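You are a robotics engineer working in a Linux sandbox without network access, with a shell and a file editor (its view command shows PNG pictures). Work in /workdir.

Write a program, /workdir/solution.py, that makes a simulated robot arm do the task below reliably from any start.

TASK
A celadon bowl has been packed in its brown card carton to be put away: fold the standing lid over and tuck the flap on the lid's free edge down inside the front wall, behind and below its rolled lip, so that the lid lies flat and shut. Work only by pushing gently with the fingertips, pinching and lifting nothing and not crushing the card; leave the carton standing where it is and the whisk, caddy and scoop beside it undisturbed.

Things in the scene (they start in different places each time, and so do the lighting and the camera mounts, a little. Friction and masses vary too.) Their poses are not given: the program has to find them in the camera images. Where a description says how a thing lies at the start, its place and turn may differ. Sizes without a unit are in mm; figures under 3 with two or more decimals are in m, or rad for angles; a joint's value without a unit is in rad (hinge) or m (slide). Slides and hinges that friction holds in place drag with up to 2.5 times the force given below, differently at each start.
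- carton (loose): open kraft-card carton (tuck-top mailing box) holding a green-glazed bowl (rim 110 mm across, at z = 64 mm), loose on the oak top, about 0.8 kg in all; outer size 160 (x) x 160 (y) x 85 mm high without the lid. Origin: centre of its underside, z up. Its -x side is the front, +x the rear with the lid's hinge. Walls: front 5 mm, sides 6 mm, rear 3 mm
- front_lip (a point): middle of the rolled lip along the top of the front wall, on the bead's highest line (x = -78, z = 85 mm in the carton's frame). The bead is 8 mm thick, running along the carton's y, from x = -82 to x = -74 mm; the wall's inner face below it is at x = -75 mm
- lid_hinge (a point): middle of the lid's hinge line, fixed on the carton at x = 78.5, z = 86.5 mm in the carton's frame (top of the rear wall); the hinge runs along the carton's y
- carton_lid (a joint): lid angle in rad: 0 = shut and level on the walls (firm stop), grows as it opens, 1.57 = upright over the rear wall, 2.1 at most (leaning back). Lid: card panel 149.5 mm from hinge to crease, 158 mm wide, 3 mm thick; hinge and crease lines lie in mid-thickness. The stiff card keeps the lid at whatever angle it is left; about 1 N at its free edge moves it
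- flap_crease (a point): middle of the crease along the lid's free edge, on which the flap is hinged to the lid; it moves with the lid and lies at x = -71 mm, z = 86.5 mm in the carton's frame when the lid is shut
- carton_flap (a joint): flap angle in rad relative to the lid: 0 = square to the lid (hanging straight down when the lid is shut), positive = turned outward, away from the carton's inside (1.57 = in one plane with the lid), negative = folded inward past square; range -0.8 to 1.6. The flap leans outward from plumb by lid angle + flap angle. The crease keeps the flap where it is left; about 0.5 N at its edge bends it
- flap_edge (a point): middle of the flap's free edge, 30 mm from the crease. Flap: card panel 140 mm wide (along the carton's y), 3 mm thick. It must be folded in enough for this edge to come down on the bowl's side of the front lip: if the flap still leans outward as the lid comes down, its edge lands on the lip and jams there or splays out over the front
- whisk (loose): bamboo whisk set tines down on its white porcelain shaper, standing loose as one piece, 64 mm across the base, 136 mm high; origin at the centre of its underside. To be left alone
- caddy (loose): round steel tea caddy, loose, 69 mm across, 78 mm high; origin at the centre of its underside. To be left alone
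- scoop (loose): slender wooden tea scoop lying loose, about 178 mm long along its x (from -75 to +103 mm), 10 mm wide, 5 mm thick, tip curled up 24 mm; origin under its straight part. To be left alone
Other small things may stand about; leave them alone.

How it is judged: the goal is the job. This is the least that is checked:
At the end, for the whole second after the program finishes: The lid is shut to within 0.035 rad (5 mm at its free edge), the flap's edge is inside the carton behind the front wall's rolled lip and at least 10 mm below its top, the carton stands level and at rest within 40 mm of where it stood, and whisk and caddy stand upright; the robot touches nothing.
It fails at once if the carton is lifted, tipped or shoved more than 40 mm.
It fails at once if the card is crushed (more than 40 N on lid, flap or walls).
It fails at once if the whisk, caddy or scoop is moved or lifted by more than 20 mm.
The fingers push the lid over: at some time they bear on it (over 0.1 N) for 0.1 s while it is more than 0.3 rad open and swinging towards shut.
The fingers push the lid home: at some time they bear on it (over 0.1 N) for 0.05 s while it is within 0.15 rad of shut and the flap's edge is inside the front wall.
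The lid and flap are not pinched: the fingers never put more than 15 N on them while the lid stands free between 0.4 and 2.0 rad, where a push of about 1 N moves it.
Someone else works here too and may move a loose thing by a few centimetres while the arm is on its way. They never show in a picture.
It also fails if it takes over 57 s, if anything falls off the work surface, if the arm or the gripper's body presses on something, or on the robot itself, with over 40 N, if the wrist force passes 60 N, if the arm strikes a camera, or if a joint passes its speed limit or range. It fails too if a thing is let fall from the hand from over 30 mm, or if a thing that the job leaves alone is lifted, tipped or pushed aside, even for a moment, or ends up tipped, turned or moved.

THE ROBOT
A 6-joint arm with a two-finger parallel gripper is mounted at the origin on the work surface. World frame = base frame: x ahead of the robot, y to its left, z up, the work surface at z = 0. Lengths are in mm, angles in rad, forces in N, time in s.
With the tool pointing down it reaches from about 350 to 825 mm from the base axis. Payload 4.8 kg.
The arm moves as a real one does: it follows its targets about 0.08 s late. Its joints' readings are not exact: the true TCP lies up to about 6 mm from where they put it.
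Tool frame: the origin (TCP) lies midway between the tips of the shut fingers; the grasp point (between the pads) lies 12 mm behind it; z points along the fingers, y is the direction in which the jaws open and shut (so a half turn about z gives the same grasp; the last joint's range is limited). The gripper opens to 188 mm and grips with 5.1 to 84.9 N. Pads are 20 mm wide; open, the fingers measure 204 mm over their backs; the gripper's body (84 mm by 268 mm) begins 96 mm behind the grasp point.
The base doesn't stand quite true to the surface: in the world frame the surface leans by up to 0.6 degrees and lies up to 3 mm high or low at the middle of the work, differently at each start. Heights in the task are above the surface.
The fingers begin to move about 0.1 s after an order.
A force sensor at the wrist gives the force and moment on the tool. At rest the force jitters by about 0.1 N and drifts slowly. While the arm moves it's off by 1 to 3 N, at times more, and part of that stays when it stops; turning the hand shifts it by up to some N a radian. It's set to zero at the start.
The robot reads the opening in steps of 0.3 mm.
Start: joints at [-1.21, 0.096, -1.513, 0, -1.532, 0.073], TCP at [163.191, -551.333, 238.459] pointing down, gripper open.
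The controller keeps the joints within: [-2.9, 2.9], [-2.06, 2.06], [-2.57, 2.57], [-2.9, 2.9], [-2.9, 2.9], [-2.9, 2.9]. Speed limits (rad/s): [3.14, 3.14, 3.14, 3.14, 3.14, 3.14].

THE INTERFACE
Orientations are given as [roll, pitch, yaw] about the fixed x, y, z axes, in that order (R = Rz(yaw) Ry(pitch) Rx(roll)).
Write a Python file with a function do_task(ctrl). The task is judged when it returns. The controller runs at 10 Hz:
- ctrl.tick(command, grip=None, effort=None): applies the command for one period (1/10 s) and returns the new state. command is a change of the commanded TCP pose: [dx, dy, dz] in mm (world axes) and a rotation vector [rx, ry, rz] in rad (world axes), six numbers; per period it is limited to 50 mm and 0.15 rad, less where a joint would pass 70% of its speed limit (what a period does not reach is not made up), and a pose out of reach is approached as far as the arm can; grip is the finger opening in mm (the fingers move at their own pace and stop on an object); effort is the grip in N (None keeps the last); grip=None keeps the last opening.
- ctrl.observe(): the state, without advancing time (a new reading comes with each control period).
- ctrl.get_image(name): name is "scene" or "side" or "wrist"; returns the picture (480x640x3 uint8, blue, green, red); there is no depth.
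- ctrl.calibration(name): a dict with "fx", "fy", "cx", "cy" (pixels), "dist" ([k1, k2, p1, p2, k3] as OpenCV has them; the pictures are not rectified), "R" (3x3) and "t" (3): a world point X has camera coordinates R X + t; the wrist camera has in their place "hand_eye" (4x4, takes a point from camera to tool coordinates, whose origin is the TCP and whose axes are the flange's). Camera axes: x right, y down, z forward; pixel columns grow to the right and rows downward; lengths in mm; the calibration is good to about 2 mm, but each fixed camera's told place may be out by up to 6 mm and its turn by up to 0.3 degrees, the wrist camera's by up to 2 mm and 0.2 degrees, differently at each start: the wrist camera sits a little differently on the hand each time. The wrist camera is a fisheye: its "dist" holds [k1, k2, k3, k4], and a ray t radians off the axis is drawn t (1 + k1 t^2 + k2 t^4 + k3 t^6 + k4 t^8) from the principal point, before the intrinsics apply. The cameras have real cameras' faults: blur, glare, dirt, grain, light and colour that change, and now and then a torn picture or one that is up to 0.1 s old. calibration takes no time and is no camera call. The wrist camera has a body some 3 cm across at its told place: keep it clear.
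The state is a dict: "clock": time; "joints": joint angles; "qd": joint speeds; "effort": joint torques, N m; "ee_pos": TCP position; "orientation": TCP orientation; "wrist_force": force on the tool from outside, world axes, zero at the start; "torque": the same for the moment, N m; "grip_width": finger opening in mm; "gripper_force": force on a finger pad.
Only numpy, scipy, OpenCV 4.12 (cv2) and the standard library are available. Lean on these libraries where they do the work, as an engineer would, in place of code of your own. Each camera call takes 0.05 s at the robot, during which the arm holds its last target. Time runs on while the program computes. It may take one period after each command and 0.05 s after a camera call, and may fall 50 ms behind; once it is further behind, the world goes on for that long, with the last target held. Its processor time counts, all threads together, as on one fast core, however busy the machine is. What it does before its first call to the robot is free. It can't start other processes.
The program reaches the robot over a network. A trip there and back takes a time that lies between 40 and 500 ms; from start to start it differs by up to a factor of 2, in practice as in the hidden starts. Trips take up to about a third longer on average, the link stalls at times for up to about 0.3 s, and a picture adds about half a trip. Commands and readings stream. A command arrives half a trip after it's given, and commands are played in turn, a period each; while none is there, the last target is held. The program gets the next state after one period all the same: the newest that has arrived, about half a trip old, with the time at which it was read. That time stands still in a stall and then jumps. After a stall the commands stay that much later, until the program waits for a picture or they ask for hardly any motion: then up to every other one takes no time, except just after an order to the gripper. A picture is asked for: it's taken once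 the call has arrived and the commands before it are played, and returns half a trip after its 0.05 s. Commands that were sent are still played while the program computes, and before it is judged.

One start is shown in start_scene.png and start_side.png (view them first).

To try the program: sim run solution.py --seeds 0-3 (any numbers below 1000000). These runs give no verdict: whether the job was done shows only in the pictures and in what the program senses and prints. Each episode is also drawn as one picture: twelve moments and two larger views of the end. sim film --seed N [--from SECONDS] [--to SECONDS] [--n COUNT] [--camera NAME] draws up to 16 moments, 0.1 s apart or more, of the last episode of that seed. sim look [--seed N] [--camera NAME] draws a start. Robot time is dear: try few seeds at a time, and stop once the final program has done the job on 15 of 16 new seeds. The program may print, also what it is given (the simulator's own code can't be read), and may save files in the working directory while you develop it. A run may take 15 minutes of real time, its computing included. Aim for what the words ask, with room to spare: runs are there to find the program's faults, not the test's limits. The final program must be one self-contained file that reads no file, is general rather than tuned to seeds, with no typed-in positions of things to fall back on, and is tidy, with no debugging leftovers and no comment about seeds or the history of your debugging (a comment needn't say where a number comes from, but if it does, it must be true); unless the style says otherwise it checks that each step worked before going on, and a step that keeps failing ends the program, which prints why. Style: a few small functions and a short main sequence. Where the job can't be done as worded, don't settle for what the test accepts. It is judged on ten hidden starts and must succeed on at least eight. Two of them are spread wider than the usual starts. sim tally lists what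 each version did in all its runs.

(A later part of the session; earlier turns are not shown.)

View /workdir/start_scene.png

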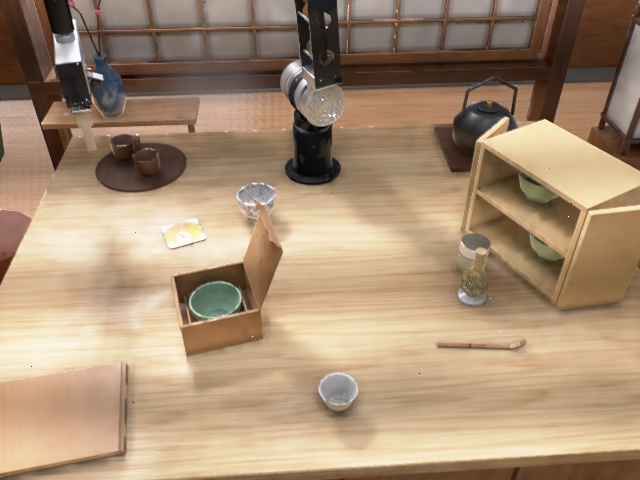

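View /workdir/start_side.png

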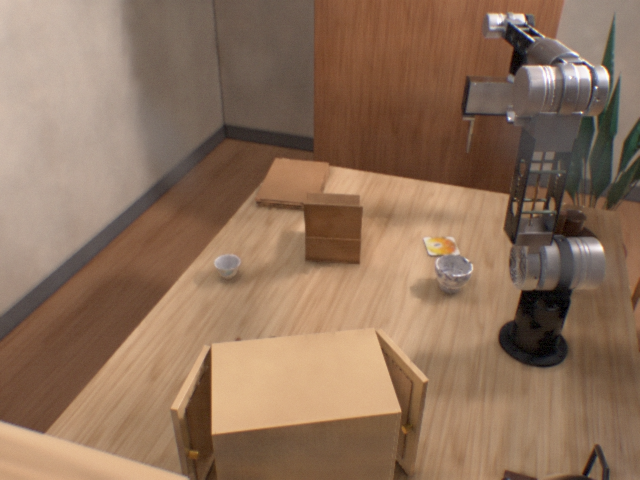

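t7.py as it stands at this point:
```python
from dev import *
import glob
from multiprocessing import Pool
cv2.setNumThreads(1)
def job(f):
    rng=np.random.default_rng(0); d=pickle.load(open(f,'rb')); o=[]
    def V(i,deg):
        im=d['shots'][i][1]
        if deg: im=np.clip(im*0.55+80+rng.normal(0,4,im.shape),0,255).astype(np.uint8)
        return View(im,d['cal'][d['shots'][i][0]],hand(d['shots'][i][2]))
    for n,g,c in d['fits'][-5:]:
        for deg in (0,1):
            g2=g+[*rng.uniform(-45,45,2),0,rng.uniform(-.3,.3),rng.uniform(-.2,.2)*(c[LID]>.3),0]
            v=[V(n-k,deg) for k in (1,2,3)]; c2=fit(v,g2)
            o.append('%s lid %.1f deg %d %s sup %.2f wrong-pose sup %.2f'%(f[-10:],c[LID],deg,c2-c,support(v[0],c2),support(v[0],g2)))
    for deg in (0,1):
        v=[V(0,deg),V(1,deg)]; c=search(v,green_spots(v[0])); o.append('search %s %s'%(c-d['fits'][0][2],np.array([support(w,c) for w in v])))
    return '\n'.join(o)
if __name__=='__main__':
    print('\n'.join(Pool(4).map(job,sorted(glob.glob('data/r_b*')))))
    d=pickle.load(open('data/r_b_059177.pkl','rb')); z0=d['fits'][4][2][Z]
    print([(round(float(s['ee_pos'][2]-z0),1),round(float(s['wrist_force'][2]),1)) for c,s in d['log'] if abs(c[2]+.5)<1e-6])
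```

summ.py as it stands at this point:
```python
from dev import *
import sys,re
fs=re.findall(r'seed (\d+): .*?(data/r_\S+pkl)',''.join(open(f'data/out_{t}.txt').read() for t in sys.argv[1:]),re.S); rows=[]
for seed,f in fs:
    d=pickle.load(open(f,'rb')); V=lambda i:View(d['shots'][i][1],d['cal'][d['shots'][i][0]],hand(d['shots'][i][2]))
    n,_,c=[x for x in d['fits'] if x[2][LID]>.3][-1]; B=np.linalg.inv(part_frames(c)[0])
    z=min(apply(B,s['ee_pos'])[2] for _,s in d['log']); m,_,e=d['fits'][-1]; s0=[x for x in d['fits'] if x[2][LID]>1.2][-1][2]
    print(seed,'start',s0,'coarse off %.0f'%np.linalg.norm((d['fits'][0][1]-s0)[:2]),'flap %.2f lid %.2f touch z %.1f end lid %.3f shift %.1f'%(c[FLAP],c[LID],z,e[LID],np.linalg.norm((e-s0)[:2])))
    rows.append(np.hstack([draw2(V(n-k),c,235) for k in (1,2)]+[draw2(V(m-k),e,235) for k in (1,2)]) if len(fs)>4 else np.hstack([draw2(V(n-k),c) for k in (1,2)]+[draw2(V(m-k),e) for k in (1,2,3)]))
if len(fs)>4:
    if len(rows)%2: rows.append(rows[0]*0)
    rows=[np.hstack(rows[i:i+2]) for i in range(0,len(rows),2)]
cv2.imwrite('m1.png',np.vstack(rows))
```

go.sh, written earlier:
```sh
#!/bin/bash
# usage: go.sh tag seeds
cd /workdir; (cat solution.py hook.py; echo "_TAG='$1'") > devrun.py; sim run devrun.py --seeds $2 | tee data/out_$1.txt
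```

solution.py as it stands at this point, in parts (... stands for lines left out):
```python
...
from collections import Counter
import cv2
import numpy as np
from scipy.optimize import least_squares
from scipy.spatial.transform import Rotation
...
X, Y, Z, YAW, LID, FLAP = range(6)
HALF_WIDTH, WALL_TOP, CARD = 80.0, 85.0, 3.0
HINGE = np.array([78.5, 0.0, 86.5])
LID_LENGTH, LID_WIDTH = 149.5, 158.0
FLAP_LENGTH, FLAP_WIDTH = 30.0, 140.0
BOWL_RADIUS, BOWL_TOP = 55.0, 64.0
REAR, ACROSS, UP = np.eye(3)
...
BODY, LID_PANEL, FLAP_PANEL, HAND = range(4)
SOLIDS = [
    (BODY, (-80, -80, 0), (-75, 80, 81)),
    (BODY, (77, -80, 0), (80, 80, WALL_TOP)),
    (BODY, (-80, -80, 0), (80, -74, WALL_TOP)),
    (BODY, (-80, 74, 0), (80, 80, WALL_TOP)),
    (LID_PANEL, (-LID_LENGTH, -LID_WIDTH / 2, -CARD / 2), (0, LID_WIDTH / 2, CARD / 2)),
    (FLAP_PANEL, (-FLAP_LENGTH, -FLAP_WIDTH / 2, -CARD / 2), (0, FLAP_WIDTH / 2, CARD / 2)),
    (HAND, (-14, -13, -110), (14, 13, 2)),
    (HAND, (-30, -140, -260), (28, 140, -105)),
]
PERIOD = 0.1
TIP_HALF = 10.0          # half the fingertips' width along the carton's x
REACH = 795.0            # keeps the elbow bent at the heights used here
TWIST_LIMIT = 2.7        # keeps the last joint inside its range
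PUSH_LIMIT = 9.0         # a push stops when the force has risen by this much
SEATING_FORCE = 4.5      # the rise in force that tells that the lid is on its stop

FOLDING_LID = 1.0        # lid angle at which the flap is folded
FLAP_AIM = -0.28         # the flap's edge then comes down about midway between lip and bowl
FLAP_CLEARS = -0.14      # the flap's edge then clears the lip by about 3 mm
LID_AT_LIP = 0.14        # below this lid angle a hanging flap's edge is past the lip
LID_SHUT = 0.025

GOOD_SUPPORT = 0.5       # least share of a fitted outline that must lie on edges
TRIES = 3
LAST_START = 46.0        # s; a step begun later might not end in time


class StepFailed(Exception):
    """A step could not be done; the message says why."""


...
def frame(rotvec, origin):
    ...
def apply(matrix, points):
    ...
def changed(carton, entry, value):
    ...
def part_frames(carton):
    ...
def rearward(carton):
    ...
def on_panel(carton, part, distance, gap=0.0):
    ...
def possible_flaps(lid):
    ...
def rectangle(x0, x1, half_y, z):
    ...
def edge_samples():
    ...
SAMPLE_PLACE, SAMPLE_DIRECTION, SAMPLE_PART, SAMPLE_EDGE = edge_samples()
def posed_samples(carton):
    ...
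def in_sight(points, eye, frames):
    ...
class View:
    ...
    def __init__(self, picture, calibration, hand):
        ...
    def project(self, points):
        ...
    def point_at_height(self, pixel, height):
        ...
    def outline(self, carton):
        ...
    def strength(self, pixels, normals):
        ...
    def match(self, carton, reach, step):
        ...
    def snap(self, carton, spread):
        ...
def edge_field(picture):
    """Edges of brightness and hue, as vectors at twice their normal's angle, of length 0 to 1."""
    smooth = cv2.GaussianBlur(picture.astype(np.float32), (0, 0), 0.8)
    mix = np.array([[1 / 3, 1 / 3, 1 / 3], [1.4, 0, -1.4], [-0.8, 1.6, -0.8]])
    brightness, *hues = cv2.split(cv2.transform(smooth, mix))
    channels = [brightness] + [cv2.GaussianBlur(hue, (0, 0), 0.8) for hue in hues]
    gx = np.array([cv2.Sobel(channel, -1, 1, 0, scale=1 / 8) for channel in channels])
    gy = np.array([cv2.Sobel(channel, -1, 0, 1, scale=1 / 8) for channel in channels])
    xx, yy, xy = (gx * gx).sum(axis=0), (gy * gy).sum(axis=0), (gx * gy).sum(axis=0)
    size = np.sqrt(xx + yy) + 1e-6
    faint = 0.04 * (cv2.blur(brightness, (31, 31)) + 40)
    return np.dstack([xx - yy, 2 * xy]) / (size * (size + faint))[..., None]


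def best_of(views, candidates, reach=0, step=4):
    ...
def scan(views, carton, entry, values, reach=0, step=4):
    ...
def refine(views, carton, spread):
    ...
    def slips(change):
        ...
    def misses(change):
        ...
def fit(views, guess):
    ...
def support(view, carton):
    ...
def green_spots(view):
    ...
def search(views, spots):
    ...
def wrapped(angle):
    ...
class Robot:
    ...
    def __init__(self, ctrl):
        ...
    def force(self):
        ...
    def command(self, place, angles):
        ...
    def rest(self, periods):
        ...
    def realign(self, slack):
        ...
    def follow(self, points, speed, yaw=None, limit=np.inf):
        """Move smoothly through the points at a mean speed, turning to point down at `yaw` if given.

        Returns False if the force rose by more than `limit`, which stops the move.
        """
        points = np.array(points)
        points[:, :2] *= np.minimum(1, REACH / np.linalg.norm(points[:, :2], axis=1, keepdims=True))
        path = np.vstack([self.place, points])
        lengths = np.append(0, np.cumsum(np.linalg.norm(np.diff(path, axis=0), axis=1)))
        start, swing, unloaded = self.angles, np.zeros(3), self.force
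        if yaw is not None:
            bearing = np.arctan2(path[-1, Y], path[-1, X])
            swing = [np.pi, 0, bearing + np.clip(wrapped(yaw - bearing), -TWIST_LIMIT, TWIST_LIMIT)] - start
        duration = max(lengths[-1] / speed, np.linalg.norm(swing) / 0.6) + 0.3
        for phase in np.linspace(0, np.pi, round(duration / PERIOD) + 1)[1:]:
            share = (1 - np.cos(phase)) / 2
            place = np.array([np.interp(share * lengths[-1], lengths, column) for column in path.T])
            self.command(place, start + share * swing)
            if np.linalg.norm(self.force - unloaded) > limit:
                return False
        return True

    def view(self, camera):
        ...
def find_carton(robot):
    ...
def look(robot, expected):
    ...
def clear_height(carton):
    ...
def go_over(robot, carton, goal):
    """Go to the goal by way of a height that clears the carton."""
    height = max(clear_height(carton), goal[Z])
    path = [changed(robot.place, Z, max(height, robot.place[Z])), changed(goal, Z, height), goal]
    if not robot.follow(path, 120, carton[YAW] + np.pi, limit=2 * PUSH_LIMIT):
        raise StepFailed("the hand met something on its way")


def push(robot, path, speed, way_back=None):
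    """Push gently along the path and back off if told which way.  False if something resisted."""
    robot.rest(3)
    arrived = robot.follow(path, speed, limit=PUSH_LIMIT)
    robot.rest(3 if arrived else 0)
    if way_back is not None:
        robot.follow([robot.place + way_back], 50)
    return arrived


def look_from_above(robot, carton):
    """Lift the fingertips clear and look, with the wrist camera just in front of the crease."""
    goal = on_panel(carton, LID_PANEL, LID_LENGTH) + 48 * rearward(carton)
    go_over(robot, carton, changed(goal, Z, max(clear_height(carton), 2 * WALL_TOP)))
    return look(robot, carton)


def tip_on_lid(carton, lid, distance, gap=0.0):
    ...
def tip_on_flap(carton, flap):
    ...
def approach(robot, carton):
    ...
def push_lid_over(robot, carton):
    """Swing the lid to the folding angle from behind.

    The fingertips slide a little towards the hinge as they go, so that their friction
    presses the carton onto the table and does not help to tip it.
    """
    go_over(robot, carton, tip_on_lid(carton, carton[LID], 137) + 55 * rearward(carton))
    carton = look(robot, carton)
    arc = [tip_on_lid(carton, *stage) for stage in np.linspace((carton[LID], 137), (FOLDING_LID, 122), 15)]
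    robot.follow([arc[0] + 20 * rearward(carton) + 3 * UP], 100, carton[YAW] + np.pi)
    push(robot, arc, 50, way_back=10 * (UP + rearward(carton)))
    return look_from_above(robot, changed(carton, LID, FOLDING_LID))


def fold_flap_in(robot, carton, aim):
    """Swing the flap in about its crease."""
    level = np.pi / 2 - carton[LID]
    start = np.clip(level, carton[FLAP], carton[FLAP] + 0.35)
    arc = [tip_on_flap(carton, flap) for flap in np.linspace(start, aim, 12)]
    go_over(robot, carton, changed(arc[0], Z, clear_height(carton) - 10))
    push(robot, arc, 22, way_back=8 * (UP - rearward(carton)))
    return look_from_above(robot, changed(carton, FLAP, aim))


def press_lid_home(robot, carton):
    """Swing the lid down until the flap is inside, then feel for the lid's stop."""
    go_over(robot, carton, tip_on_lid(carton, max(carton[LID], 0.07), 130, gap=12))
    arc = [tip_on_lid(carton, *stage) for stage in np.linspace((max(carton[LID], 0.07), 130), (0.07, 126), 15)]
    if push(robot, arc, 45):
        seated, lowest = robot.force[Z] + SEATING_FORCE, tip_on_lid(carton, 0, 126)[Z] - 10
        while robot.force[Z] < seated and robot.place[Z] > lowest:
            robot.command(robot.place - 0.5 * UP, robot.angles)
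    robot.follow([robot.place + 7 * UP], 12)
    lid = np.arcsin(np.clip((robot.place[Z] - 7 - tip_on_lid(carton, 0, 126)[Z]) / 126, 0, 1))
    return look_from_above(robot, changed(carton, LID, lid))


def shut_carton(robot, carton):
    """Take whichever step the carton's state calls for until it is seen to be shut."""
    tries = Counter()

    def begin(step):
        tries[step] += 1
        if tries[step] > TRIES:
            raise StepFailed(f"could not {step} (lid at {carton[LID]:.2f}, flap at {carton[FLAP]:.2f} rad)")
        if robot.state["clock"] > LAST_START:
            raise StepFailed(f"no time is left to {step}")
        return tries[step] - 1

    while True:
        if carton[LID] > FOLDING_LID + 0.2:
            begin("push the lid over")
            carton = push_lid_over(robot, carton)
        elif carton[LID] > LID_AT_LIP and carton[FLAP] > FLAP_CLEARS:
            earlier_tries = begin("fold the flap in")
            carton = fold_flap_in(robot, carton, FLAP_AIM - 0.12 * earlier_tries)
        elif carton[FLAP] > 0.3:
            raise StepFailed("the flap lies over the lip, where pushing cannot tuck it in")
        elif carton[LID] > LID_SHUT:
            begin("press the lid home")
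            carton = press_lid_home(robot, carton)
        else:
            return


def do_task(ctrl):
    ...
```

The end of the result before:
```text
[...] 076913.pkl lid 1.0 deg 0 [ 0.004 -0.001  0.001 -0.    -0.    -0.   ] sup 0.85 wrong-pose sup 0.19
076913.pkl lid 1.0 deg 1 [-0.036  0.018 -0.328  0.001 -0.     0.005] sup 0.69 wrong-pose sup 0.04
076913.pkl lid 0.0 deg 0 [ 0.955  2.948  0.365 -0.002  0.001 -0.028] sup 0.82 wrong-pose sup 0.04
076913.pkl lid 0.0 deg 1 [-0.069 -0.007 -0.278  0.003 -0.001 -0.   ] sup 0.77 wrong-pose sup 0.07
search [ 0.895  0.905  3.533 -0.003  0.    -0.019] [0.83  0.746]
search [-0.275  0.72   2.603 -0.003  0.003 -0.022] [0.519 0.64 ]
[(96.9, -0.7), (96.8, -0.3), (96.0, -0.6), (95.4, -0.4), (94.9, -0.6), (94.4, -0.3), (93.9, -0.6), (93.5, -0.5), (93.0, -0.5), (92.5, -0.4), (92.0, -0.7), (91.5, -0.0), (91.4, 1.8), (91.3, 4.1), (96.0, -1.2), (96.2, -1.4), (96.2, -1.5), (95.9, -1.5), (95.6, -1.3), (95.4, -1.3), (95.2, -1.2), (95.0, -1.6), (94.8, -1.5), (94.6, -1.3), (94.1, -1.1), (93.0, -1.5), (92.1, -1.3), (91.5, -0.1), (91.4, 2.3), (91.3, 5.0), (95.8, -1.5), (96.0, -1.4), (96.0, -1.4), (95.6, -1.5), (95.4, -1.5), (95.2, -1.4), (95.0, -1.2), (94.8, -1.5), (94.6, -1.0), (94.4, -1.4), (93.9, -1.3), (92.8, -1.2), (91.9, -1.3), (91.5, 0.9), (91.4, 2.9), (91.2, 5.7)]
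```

```bash
cd /workdir; cp solution.py v2.py; python3 - <<'E'
s=open('solution.py').read()
def rep(a,b):
    global s
    assert s.count(a)==1,a; s=s.replace(a,b)
rep("LID_SHUT = 0.025\n","LOOKS_SHUT = 0.05        # the pictures give a shut lid's angle only to about 0.03\n")
rep("GOOD_SUPPORT = 0.5 ","GOOD_SUPPORT = 0.45")
rep("FLAP_AIM = -0.28 ","FLAP_AIM = -0.30 ")
rep("faint = 0.04 * (cv2.blur(brightness, (31, 31)) + 40)","faint = 1 + 1.5 * cv2.blur(size, (81, 81))")
rep(s[s.index("def press_lid_home"):s.index("def shut_carton")],'''def feel_for_stop(robot, lowest):
    """Creep down until something firm resists.  False if nothing has by the lowest height."""
    firm = robot.force[Z] + SEATING_FORCE
    while robot.force[Z] < firm and robot.place[Z] > lowest:
        robot.command(robot.place - 0.5 * UP, robot.angles)
    return robot.force[Z] >= firm


def press_lid_home(robot, carton):
    """Swing the lid down until the flap is inside and seat it.  Also says if its stop was felt."""
    ajar, shut_height = 0.07, tip_on_lid(carton, 0, 126)[Z]
    start = max(carton[LID], ajar)
    go_over(robot, carton, tip_on_lid(carton, start, 130, gap=12))
    arc = [tip_on_lid(carton, *stage) for stage in np.linspace((start, 130), (ajar, 126), 15)]
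    seated = push(robot, arc, 45) and feel_for_stop(robot, shut_height - 10)
    reached = np.arcsin(np.clip((robot.place[Z] - shut_height) / 126, 0, 1))
    robot.follow([robot.place + 7 * UP], 12)
    return look_from_above(robot, changed(carton, LID, reached)), seated


''')
rep('''until it is seen to be shut."""
    tries = Counter()''','''until it is felt and seen to be shut."""
    tries, seated = Counter(), False''')
rep('''        elif carton[LID] > LID_SHUT:
            begin("press the lid home")
            carton = press''','''        elif not seated or carton[LID] > LOOKS_SHUT:
            begin("press the lid home")
            carton, seated = press''')
open('solution.py','w').write(s)
E
sed -i '$d' t7.py; OMP_NUM_THREADS=1 OPENBLAS_NUM_THREADS=1 python3 t7.py
```

```text
026878.pkl lid 1.9 deg 0 [-0.015  0.072  0.222 -0.    -0.001 -0.   ] sup 0.92 wrong-pose sup 0.11
026878.pkl lid 1.9 deg 1 [-0.028  0.089  0.226 -0.001 -0.001 -0.007] sup 0.87 wrong-pose sup 0.05
026878.pkl lid 1.9 deg 0 [-0.023  0.048  0.135  0.    -0.    -0.001] sup 0.90 wrong-pose sup 0.17
026878.pkl lid 1.9 deg 1 [-0.174  0.228 -0.568 -0.003 -0.001 -0.01 ] sup 0.69 wrong-pose sup 0.05
026878.pkl lid 1.0 deg 0 [ 0.026  0.083 -0.148  0.    -0.001  0.013] sup 0.88 wrong-pose sup 0.05
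026878.pkl lid 1.0 deg 1 [-0.085  0.107  0.269  0.001 -0.002  0.041] sup 0.83 wrong-pose sup 0.00
026878.pkl lid 1.0 deg 0 [-0.138  0.636 -0.897  0.003 -0.004  0.01 ] sup 0.78 wrong-pose sup 0.18
026878.pkl lid 1.0 deg 1 [-0.157  0.269  0.188  0.001 -0.003  0.007] sup 0.70 wrong-pose sup 0.01
026878.pkl lid 0.0 deg 0 [-0.046 -0.042  0.556 -0.    -0.006  0.004] sup 0.75 wrong-pose sup 0.01
026878.pkl lid 0.0 deg 1 [ 1.419 -3.45   0.738 -0.001 -0.004  0.009] sup 0.69 wrong-pose sup 0.00
search [ 0.395  4.697 -0.867  0.005 -0.004 -0.023] [0.892 0.795]
search [ 3.651  4.41   2.261  0.003 -0.002 -0.047] [0.802 0.633]
043211.pkl lid 1.9 deg 0 [ 0.05   0.046  0.131  0.    -0.001  0.003] sup 0.73 wrong-pose sup 0.08
043211.pkl lid 1.9 deg 1 [-0.011 -0.107  0.177  0.001  0.    -0.001] sup 0.65 wrong-pose sup 0.02
043211.pkl lid 1.9 deg 0 [ 0.062  0.099  0.131  0.001 -0.001  0.005] sup 0.74 wrong-pose sup 0.08
043211.pkl lid 1.9 deg 1 [ 0.067  0.105 -0.411 -0.001 -0.001  0.001] sup 0.70 wrong-pose sup 0.09
043211.pkl lid 1.0 deg 0 [ 0.018  0.001  0.052  0.    -0.    -0.   ] sup 0.87 wrong-pose sup 0.06
043211.pkl lid 1.0 deg 1 [ 0.052 -0.021  0.065 -0.    -0.    -0.012] sup 0.85 wrong-pose sup 0.02
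043211.pkl lid 1.0 deg 0 [ 0.011 -0.056  0.097 -0.     0.     0.001] sup 0.81 wrong-pose sup 0.17
043211.pkl lid 1.0 deg 1 [ 0.019 -0.008 -0.026 -0.    -0.     0.001] sup 0.77 wrong-pose sup 0.00
043211.pkl lid 0.0 deg 0 [-0.286 -0.505  0.018  0.009 -0.     0.157] sup 0.73 wrong-pose sup 0.04
043211.pkl lid 0.0 deg 1 [ 2.38   5.901 -0.476  0.002  0.003  0.255] sup 0.62 wrong-pose sup 0.10
search [-10.554  -0.041   4.05   -0.001  -0.003   0.056] [0.678 0.647]
search [-9.483 -0.425  3.921 -0.    -0.004  0.063] [0.612 0.595]
059177.pkl lid 1.0 deg 0 [-0.01   0.012  0.041  0.    -0.     0.004] sup 0.86 wrong-pose sup 0.01
059177.pkl lid 1.0 deg 1 [-0.085  0.036  0.368 -0.001 -0.001 -0.001] sup 0.64 wrong-pose sup 0.00
059177.pkl lid 1.0 deg 0 [-0.002  0.041  0.085  0.    -0.     0.002] sup 0.76 wrong-pose sup 0.13
059177.pkl lid 1.0 deg 1 [ 0.011  0.08   0.25   0.001 -0.001  0.001] sup 0.66 wrong-pose sup 0.04
059177.pkl lid 0.0 deg 0 [ 1.152  3.106  0.542 -0.    -0.006 -0.03 ] sup 0.84 wrong-pose sup 0.05
059177.pkl lid 0.0 deg 1 [-0.006 -0.053  0.203 -0.     0.001  0.001] sup 0.62 wrong-pose sup 0.00
059177.pkl lid 0.0 deg 0 [ 0.014 -0.006  0.052 -0.    -0.001  0.   ] sup 0.64 wrong-pose sup 0.34
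059177.pkl lid 0.0 deg 1 [ 0.921  3.272  2.043 -0.001 -0.004 -0.033] sup 0.73 wrong-pose sup 0.02
059177.pkl lid 0.0 deg 0 [ 1.314  3.407 -0.73   0.     0.008  0.11 ] sup 0.58 wrong-pose sup 0.00
059177.pkl lid 0.0 deg 1 [ 1.591  3.787 -0.963 -0.004  0.008  0.125] sup 0.56 wrong-pose sup 0.05
search [ 1.509  9.291  0.125 -0.008 -0.012  0.09 ] [0.778 0.608]
search [ 1.399  9.019  0.027 -0.005 -0.01   0.081] [0.739 0.579]
076913.pkl lid 1.8 deg 0 [ 0.109  0.078  0.475  0.    -0.001  0.   ] sup 0.83 wrong-pose sup 0.06
076913.pkl lid 1.8 deg 1 [ 0.137  0.009  0.577 -0.001  0.    -0.008] sup 0.79 wrong-pose sup 0.13
076913.pkl lid 1.8 deg 0 [ 0.051  0.129  0.218  0.    -0.001 -0.001] sup 0.81 wrong-pose sup 0.04
076913.pkl lid 1.8 deg 1 [-0.051  0.051 -0.062 -0.     0.    -0.005] sup 0.79 wrong-pose sup 0.09
076913.pkl lid 1.0 deg 0 [ 0.383 -0.073 -0.457  0.001 -0.    -0.01 ] sup 0.84 wrong-pose sup 0.02
076913.pkl lid 1.0 deg 1 [ 0.764 -0.231 -0.653  0.001 -0.    -0.01 ] sup 0.77 wrong-pose sup 0.02
076913.pkl lid 1.0 deg 0 [ 0.159 -0.091 -0.039  0.     0.     0.001] sup 0.85 wrong-pose sup 0.15
076913.pkl lid 1.0 deg 1 [ 0.398 -0.155 -0.263  0.     0.     0.003] sup 0.71 wrong-pose sup 0.03
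076913.pkl lid 0.0 deg 0 [ 0.979  3.     0.487 -0.002 -0.    -0.025] sup 0.80 wrong-pose sup 0.04
076913.pkl lid 0.0 deg 1 [-0.051 -0.022 -0.185  0.002 -0.     0.   ] sup 0.78 wrong-pose sup 0.07
search [ 0.968  0.89   3.493 -0.003 -0.001 -0.01 ] [0.83  0.692]
search [ 0.19   0.741  3.018 -0.004  0.002 -0.014] [0.608 0.642]
```

```bash
cd /workdir; (cat solution.py hook.py; cat <<'E'
_TAG='f1'
_look,_fold,_n=look,fold_flap_in,[0,0]
def look(r,e):
    c=_look(r,e); _n[0]+=1
    if _n[0]==2: c=c.copy(); c[:3]+=-14*rearward(c)+[25,0,0]
    return c
def fold_flap_in(r,c,aim):
    _n[1]+=1
    return _fold(r,c,aim+(0.3 if _n[1]==1 else 0))
E
) > f1.py; (cat solution.py hook.py; cat <<'E'
_TAG='f2'
_fold,_n=fold_flap_in,[0]
def fold_flap_in(r,c,aim):
    _n[0]+=1
    return changed(_fold(r,c,0.14),FLAP,-0.2) if _n[0]==1 else _fold(r,c,aim)
E
) > f2.py; sim run f1.py --seeds 4 | tee data/out_f1.txt; sim run f2.py --seeds 32 | tee data/out_f2.txt; python3 summ.py f1 f2
```

View /workdir/m1.png

```text
seed 4: ran (39.78 s, 4.11 s of it while the program computed)
  peaks (forces smoothed over 0.04 s; joint_speed as a share of its limit): {'wrist_N': 7.14, 'joint_speed': 0.31}
  printed:
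    fit t=6.5 [ 675.086 -104.642   -4.118    1.263    1.827    0.308] [0.838 0.818 0.56 ]
    fit t=7.4 [ 675.018 -104.513   -4.157    1.264    1.828    0.323] [0.821 0.821 0.56 ]
    fit t=10.0 [ 675.967 -103.872   -3.741    1.266    1.829    0.319] [0.763 0.788 0.474]
    fit t=16.7 [ 675.466 -104.268   -7.352    1.268    0.958    0.354] [0.847 0.889 0.556]
    fit t=17.5 [ 675.562 -103.972   -7.729    1.268    0.957    0.397] [0.858 0.89  0.464]
    fit t=23.5 [ 675.284 -104.922   -6.534    1.266    0.944   -0.125] [0.896 0.861 0.442]
    fit t=29.8 [ 675.128 -104.536   -7.225    1.267    0.952   -0.399] [0.819 0.882 0.511]
    fit t=38.5 [ 673.786 -105.19    -5.204    1.267    0.014   -0.027] [0.884 0.782 0.601]
    The lid is shut and its flap is inside the front wall.
    data/r_f1_056948.pkl
seed 4 drawn, picture: /workdir/pics/film_10_4.png
1 run
seed 32: ran (28.98 s, 2.75 s of it while the program computed)
  peaks (forces smoothed over 0.04 s; joint_speed as a share of its limit): {'wrist_N': 31.54, 'joint_speed': 0.34}
  printed:
    fit t=6.0 [ 413.06  -145.652   -2.293    1.528    1.86     0.578] [0.949 0.799 0.668]
    fit t=9.0 [ 413.451 -146.023   -1.836    1.529    1.864    0.563] [0.934 0.789 0.634]
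    fit t=15.9 [ 413.017 -145.12    -3.195    1.53     0.995    0.634] [0.929 0.875 0.804]
    fit t=22.0 [ 413.116 -144.99    -3.202    1.529    0.996    0.17 ] [0.923 0.84  0.777]
    Stopped: the hand met something on its way.
    data/r_f2_038231.pkl
seed 32 drawn, picture: /workdir/pics/film_11_32.png
1 run
4 start [ 675.967 -103.872   -3.741    1.266    1.829    0.319] coarse off 3 flap -0.40 lid 0.95 touch z 92.4 end lid 0.014 shift 2.5
32 start [ 413.451 -146.023   -1.836    1.529    1.864    0.563] coarse off 5 flap 0.17 lid 1.00 touch z 110.7 end lid 0.996 shift 1.1
```

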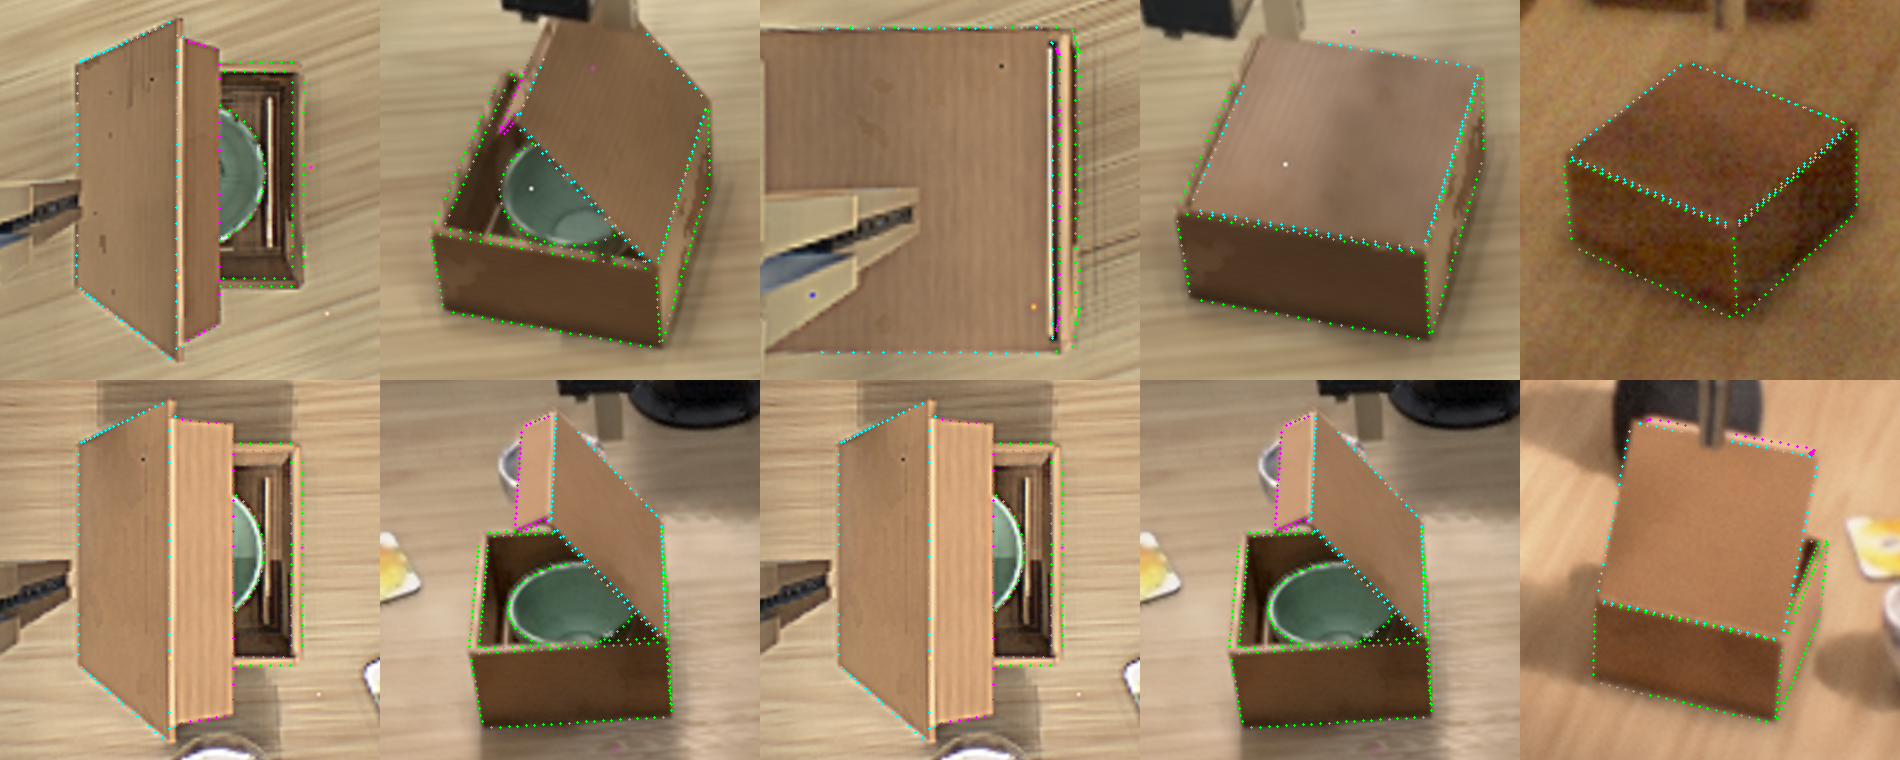

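```bash
cd /workdir; python3 - <<'E'
s=open('solution.py').read()
def rep(a,b):
    global s
    assert s.count(a)==1,a; s=s.replace(a,b)
rep(s[s.index("def push(robot"):s.index("def look_from_above")],'''def push(robot, path, speed):
    """Push gently along the path.  If something resists, ease off and return False."""
    robot.rest(3)
    arrived = robot.follow(path, speed, limit=PUSH_LIMIT)
    if not arrived:
        robot.follow([robot.state["ee_pos"]], 200)
    robot.rest(3)
    return arrived


''')
rep("    push(robot, arc, 50, way_back=10 * (UP + rearward(carton)))\n","    push(robot, arc, 50)\n    robot.follow([robot.place + 10 * (UP + rearward(carton))], 50)\n")
rep("    push(robot, arc, 22, way_back=8 * (UP - rearward(carton)))\n","    push(robot, arc, 22)\n    robot.follow([robot.place + 8 * (UP - rearward(carton))], 50)\n")
rep(s[s.index("def feel_for_stop"):s.index("def shut_carton")],'''def feel_for_stop(robot, height):
    """Creep down, slowest near the height where a stop is expected.  True if something firm resists."""
    firm = robot.force[Z] + SEATING_FORCE
    while robot.force[Z] < firm and robot.place[Z] > height - 10:
        step = 1.0 if robot.place[Z] > height + 9 else 0.5
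        robot.command(robot.place - step * UP, robot.angles)
    return robot.force[Z] >= firm


def press_lid_home(robot, carton):
    """Swing the lid down until the flap is just above the lip, then go on by feel.

    Returns the carton's state and whether a stop was felt.
    """
    above_lip, shut_height = 0.26, tip_on_lid(carton, 0, 128)[Z]
    start = max(carton[LID], above_lip)
    go_over(robot, carton, tip_on_lid(carton, start, 132, gap=12))
    arc = [tip_on_lid(carton, *stage) for stage in np.linspace((start, 132), (above_lip, 128), 15)]
    seated = push(robot, arc, 45) and feel_for_stop(robot, shut_height)
    reached = np.arcsin(np.clip((robot.place[Z] - shut_height) / 128, 0, 1))
    robot.follow([robot.place + 7 * UP], 12)
    return look_from_above(robot, changed(carton, LID, reached)), seated


''')
rep("LAST_START = 46.0 ","LAST_START = 44.0 ")
rep("points = np.array(points)\n","points = np.array(points, float)\n")
open('solution.py','w').write(s)
E
(cat solution.py hook.py; tail -5 f2.py) > f3.py; sim run f3.py --seeds 32 | tee data/out_f2.txt; ./go.sh c 5,9,27 ; python3 summ.py f2 c
```

View /workdir/m1.png

```text
seed 32: ran (48.0 s, 4.56 s of it while the program computed)
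  peaks (forces smoothed over 0.04 s; joint_speed as a share of its limit): {'wrist_N': 10.69, 'joint_speed': 0.34}
  printed:
    fit t=6.1 [ 413.07  -145.684   -2.387    1.527    1.86     0.582] [0.949 0.807 0.693]
    fit t=9.1 [ 413.452 -146.065   -1.705    1.53     1.864    0.563] [0.94  0.799 0.642]
    fit t=16.0 [ 413.146 -144.95    -3.197    1.53     0.995    0.636] [0.944 0.88  0.789]
    fit t=22.1 [ 413.167 -144.891   -3.103    1.529    0.994    0.174] [0.929 0.848 0.784]
    fit t=30.3 [ 412.805 -141.618   -3.117    1.53     0.181    0.218] [0.772 0.847 0.848]
    fit t=37.6 [ 413.128 -137.066   -3.817    1.522    0.214   -0.001] [0.847 0.776 0.833]
    fit t=44.9 [ 413.133 -130.438   -4.309    1.516    0.238    0.012] [0.882 0.839 0.871]
    fit t=45.9 [ 413.306 -130.148   -4.593    1.516    0.24     0.017] [0.889 0.836 0.871]
    Stopped: could not fold the flap in (lid at 0.24, flap at 0.02 rad).
    data/r_f2_038231.pkl
seed 32 drawn, picture: /workdir/pics/film_12_32.png
1 run
seed 5: ran (35.81 s, 3.95 s of it while the program computed)
  peaks (forces smoothed over 0.04 s; joint_speed as a share of its limit): {'wrist_N': 8.01, 'joint_speed': 0.3}
  printed:
    fit t=6.9 [649.494  60.12   -6.248   7.77    1.629   0.401] [0.832 0.724 0.623]
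    fit t=7.8 [649.502  60.232  -6.392   7.77    1.628   0.417] [0.842 0.714 0.623]
    fit t=10.5 [649.994  60.808  -6.576   7.771   1.635   0.195] [0.849 0.66  0.551]
    fit t=16.8 [650.082  60.386  -6.256   7.771   0.972   0.201] [0.934 0.772 0.772]
    fit t=23.1 [649.999  60.365  -5.958   7.772   0.956  -0.346] [0.921 0.772 0.85 ]
    fit t=34.5 [648.754  62.966  -9.077   7.773  -0.001  -0.033] [0.842 0.899 0.806]
    The lid is shut and its flap is inside the front wall.
    data/r_c_032384.pkl
seed 9: ran (36.47 s, 3.95 s of it while the program computed)
  peaks (forces smoothed over 0.04 s; joint_speed as a share of its limit): {'wrist_N': 7.74, 'joint_speed': 0.29}
  printed:
    fit t=6.7 [573.762  -0.835  -5.084   2.028   1.866   0.534] [0.904 0.858 0.705]
    fit t=7.7 [573.632  -0.808  -5.813   2.028   1.864   0.533] [0.882 0.863 0.69 ]
    fit t=10.5 [573.936  -0.031  -4.303   2.033   1.866   0.572] [0.908 0.84  0.7  ]
    fit t=17.2 [574.082   0.745  -7.44    2.032   0.999   0.571] [0.884 0.772 0.896]
    fit t=23.6 [573.738   0.432  -6.764   2.03    0.997  -0.316] [0.922 0.75  0.85 ]
    fit t=35.1 [571.519   1.946  -4.986   2.033   0.004  -0.041] [0.851 0.92  0.934]
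    The lid is shut and its flap is inside the front wall.
    data/r_c_053686.pkl
seed 27: ran (36.86 s, 4.14 s of it while the program computed)
  peaks (forces smoothed over 0.04 s; joint_speed as a share of its limit): {'wrist_N': 6.65, 'joint_speed': 0.3}
  printed:
    fit t=6.9 [640.973  13.62   -3.357   1.53    1.939   0.501] [0.876 0.756 0.57 ]
    fit t=7.9 [640.951  14.795  -3.989   1.53    1.93    0.524] [0.832 0.753 0.63 ]
    fit t=10.9 [641.685  15.316  -2.694   1.533   1.924   0.564] [0.863 0.79  0.522]
    fit t=18.0 [641.007  16.195  -4.253   1.536   0.984   0.565] [0.91 0.85 0.76]
    fit t=24.4 [640.877  16.127  -3.997   1.532   0.974  -0.341] [0.803 0.82  0.767]
    fit t=35.5 [640.833  15.034  -3.605   1.535   0.02   -0.025] [0.835 0.814 0.654]
    The lid is shut and its flap is inside the front wall.
    data/r_c_016349.pkl
seed 5 drawn, picture: /workdir/pics/film_15_5.png
seed 9 drawn, picture: /workdir/pics/film_15_9.png
seed 27 drawn, picture: /workdir/pics/film_15_27.png
3 run
32 start [ 413.452 -146.065   -1.705    1.53     1.864    0.563] coarse off 5 flap 0.17 lid 0.99 touch z 90.2 end lid 0.240 shift 15.9
5 start [649.994  60.808  -6.576   7.771   1.635   0.195] coarse off 4 flap -0.35 lid 0.96 touch z 88.4 end lid -0.001 shift 2.5
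9 start [573.936  -0.031  -4.303   2.033   1.866   0.572] coarse off 7 flap -0.32 lid 1.00 touch z 89.0 end lid 0.004 shift 3.1
27 start [641.685  15.316  -2.694   1.533   1.924   0.564] coarse off 8 flap -0.34 lid 0.97 touch z 90.1 end lid 0.020 shift 0.9
```

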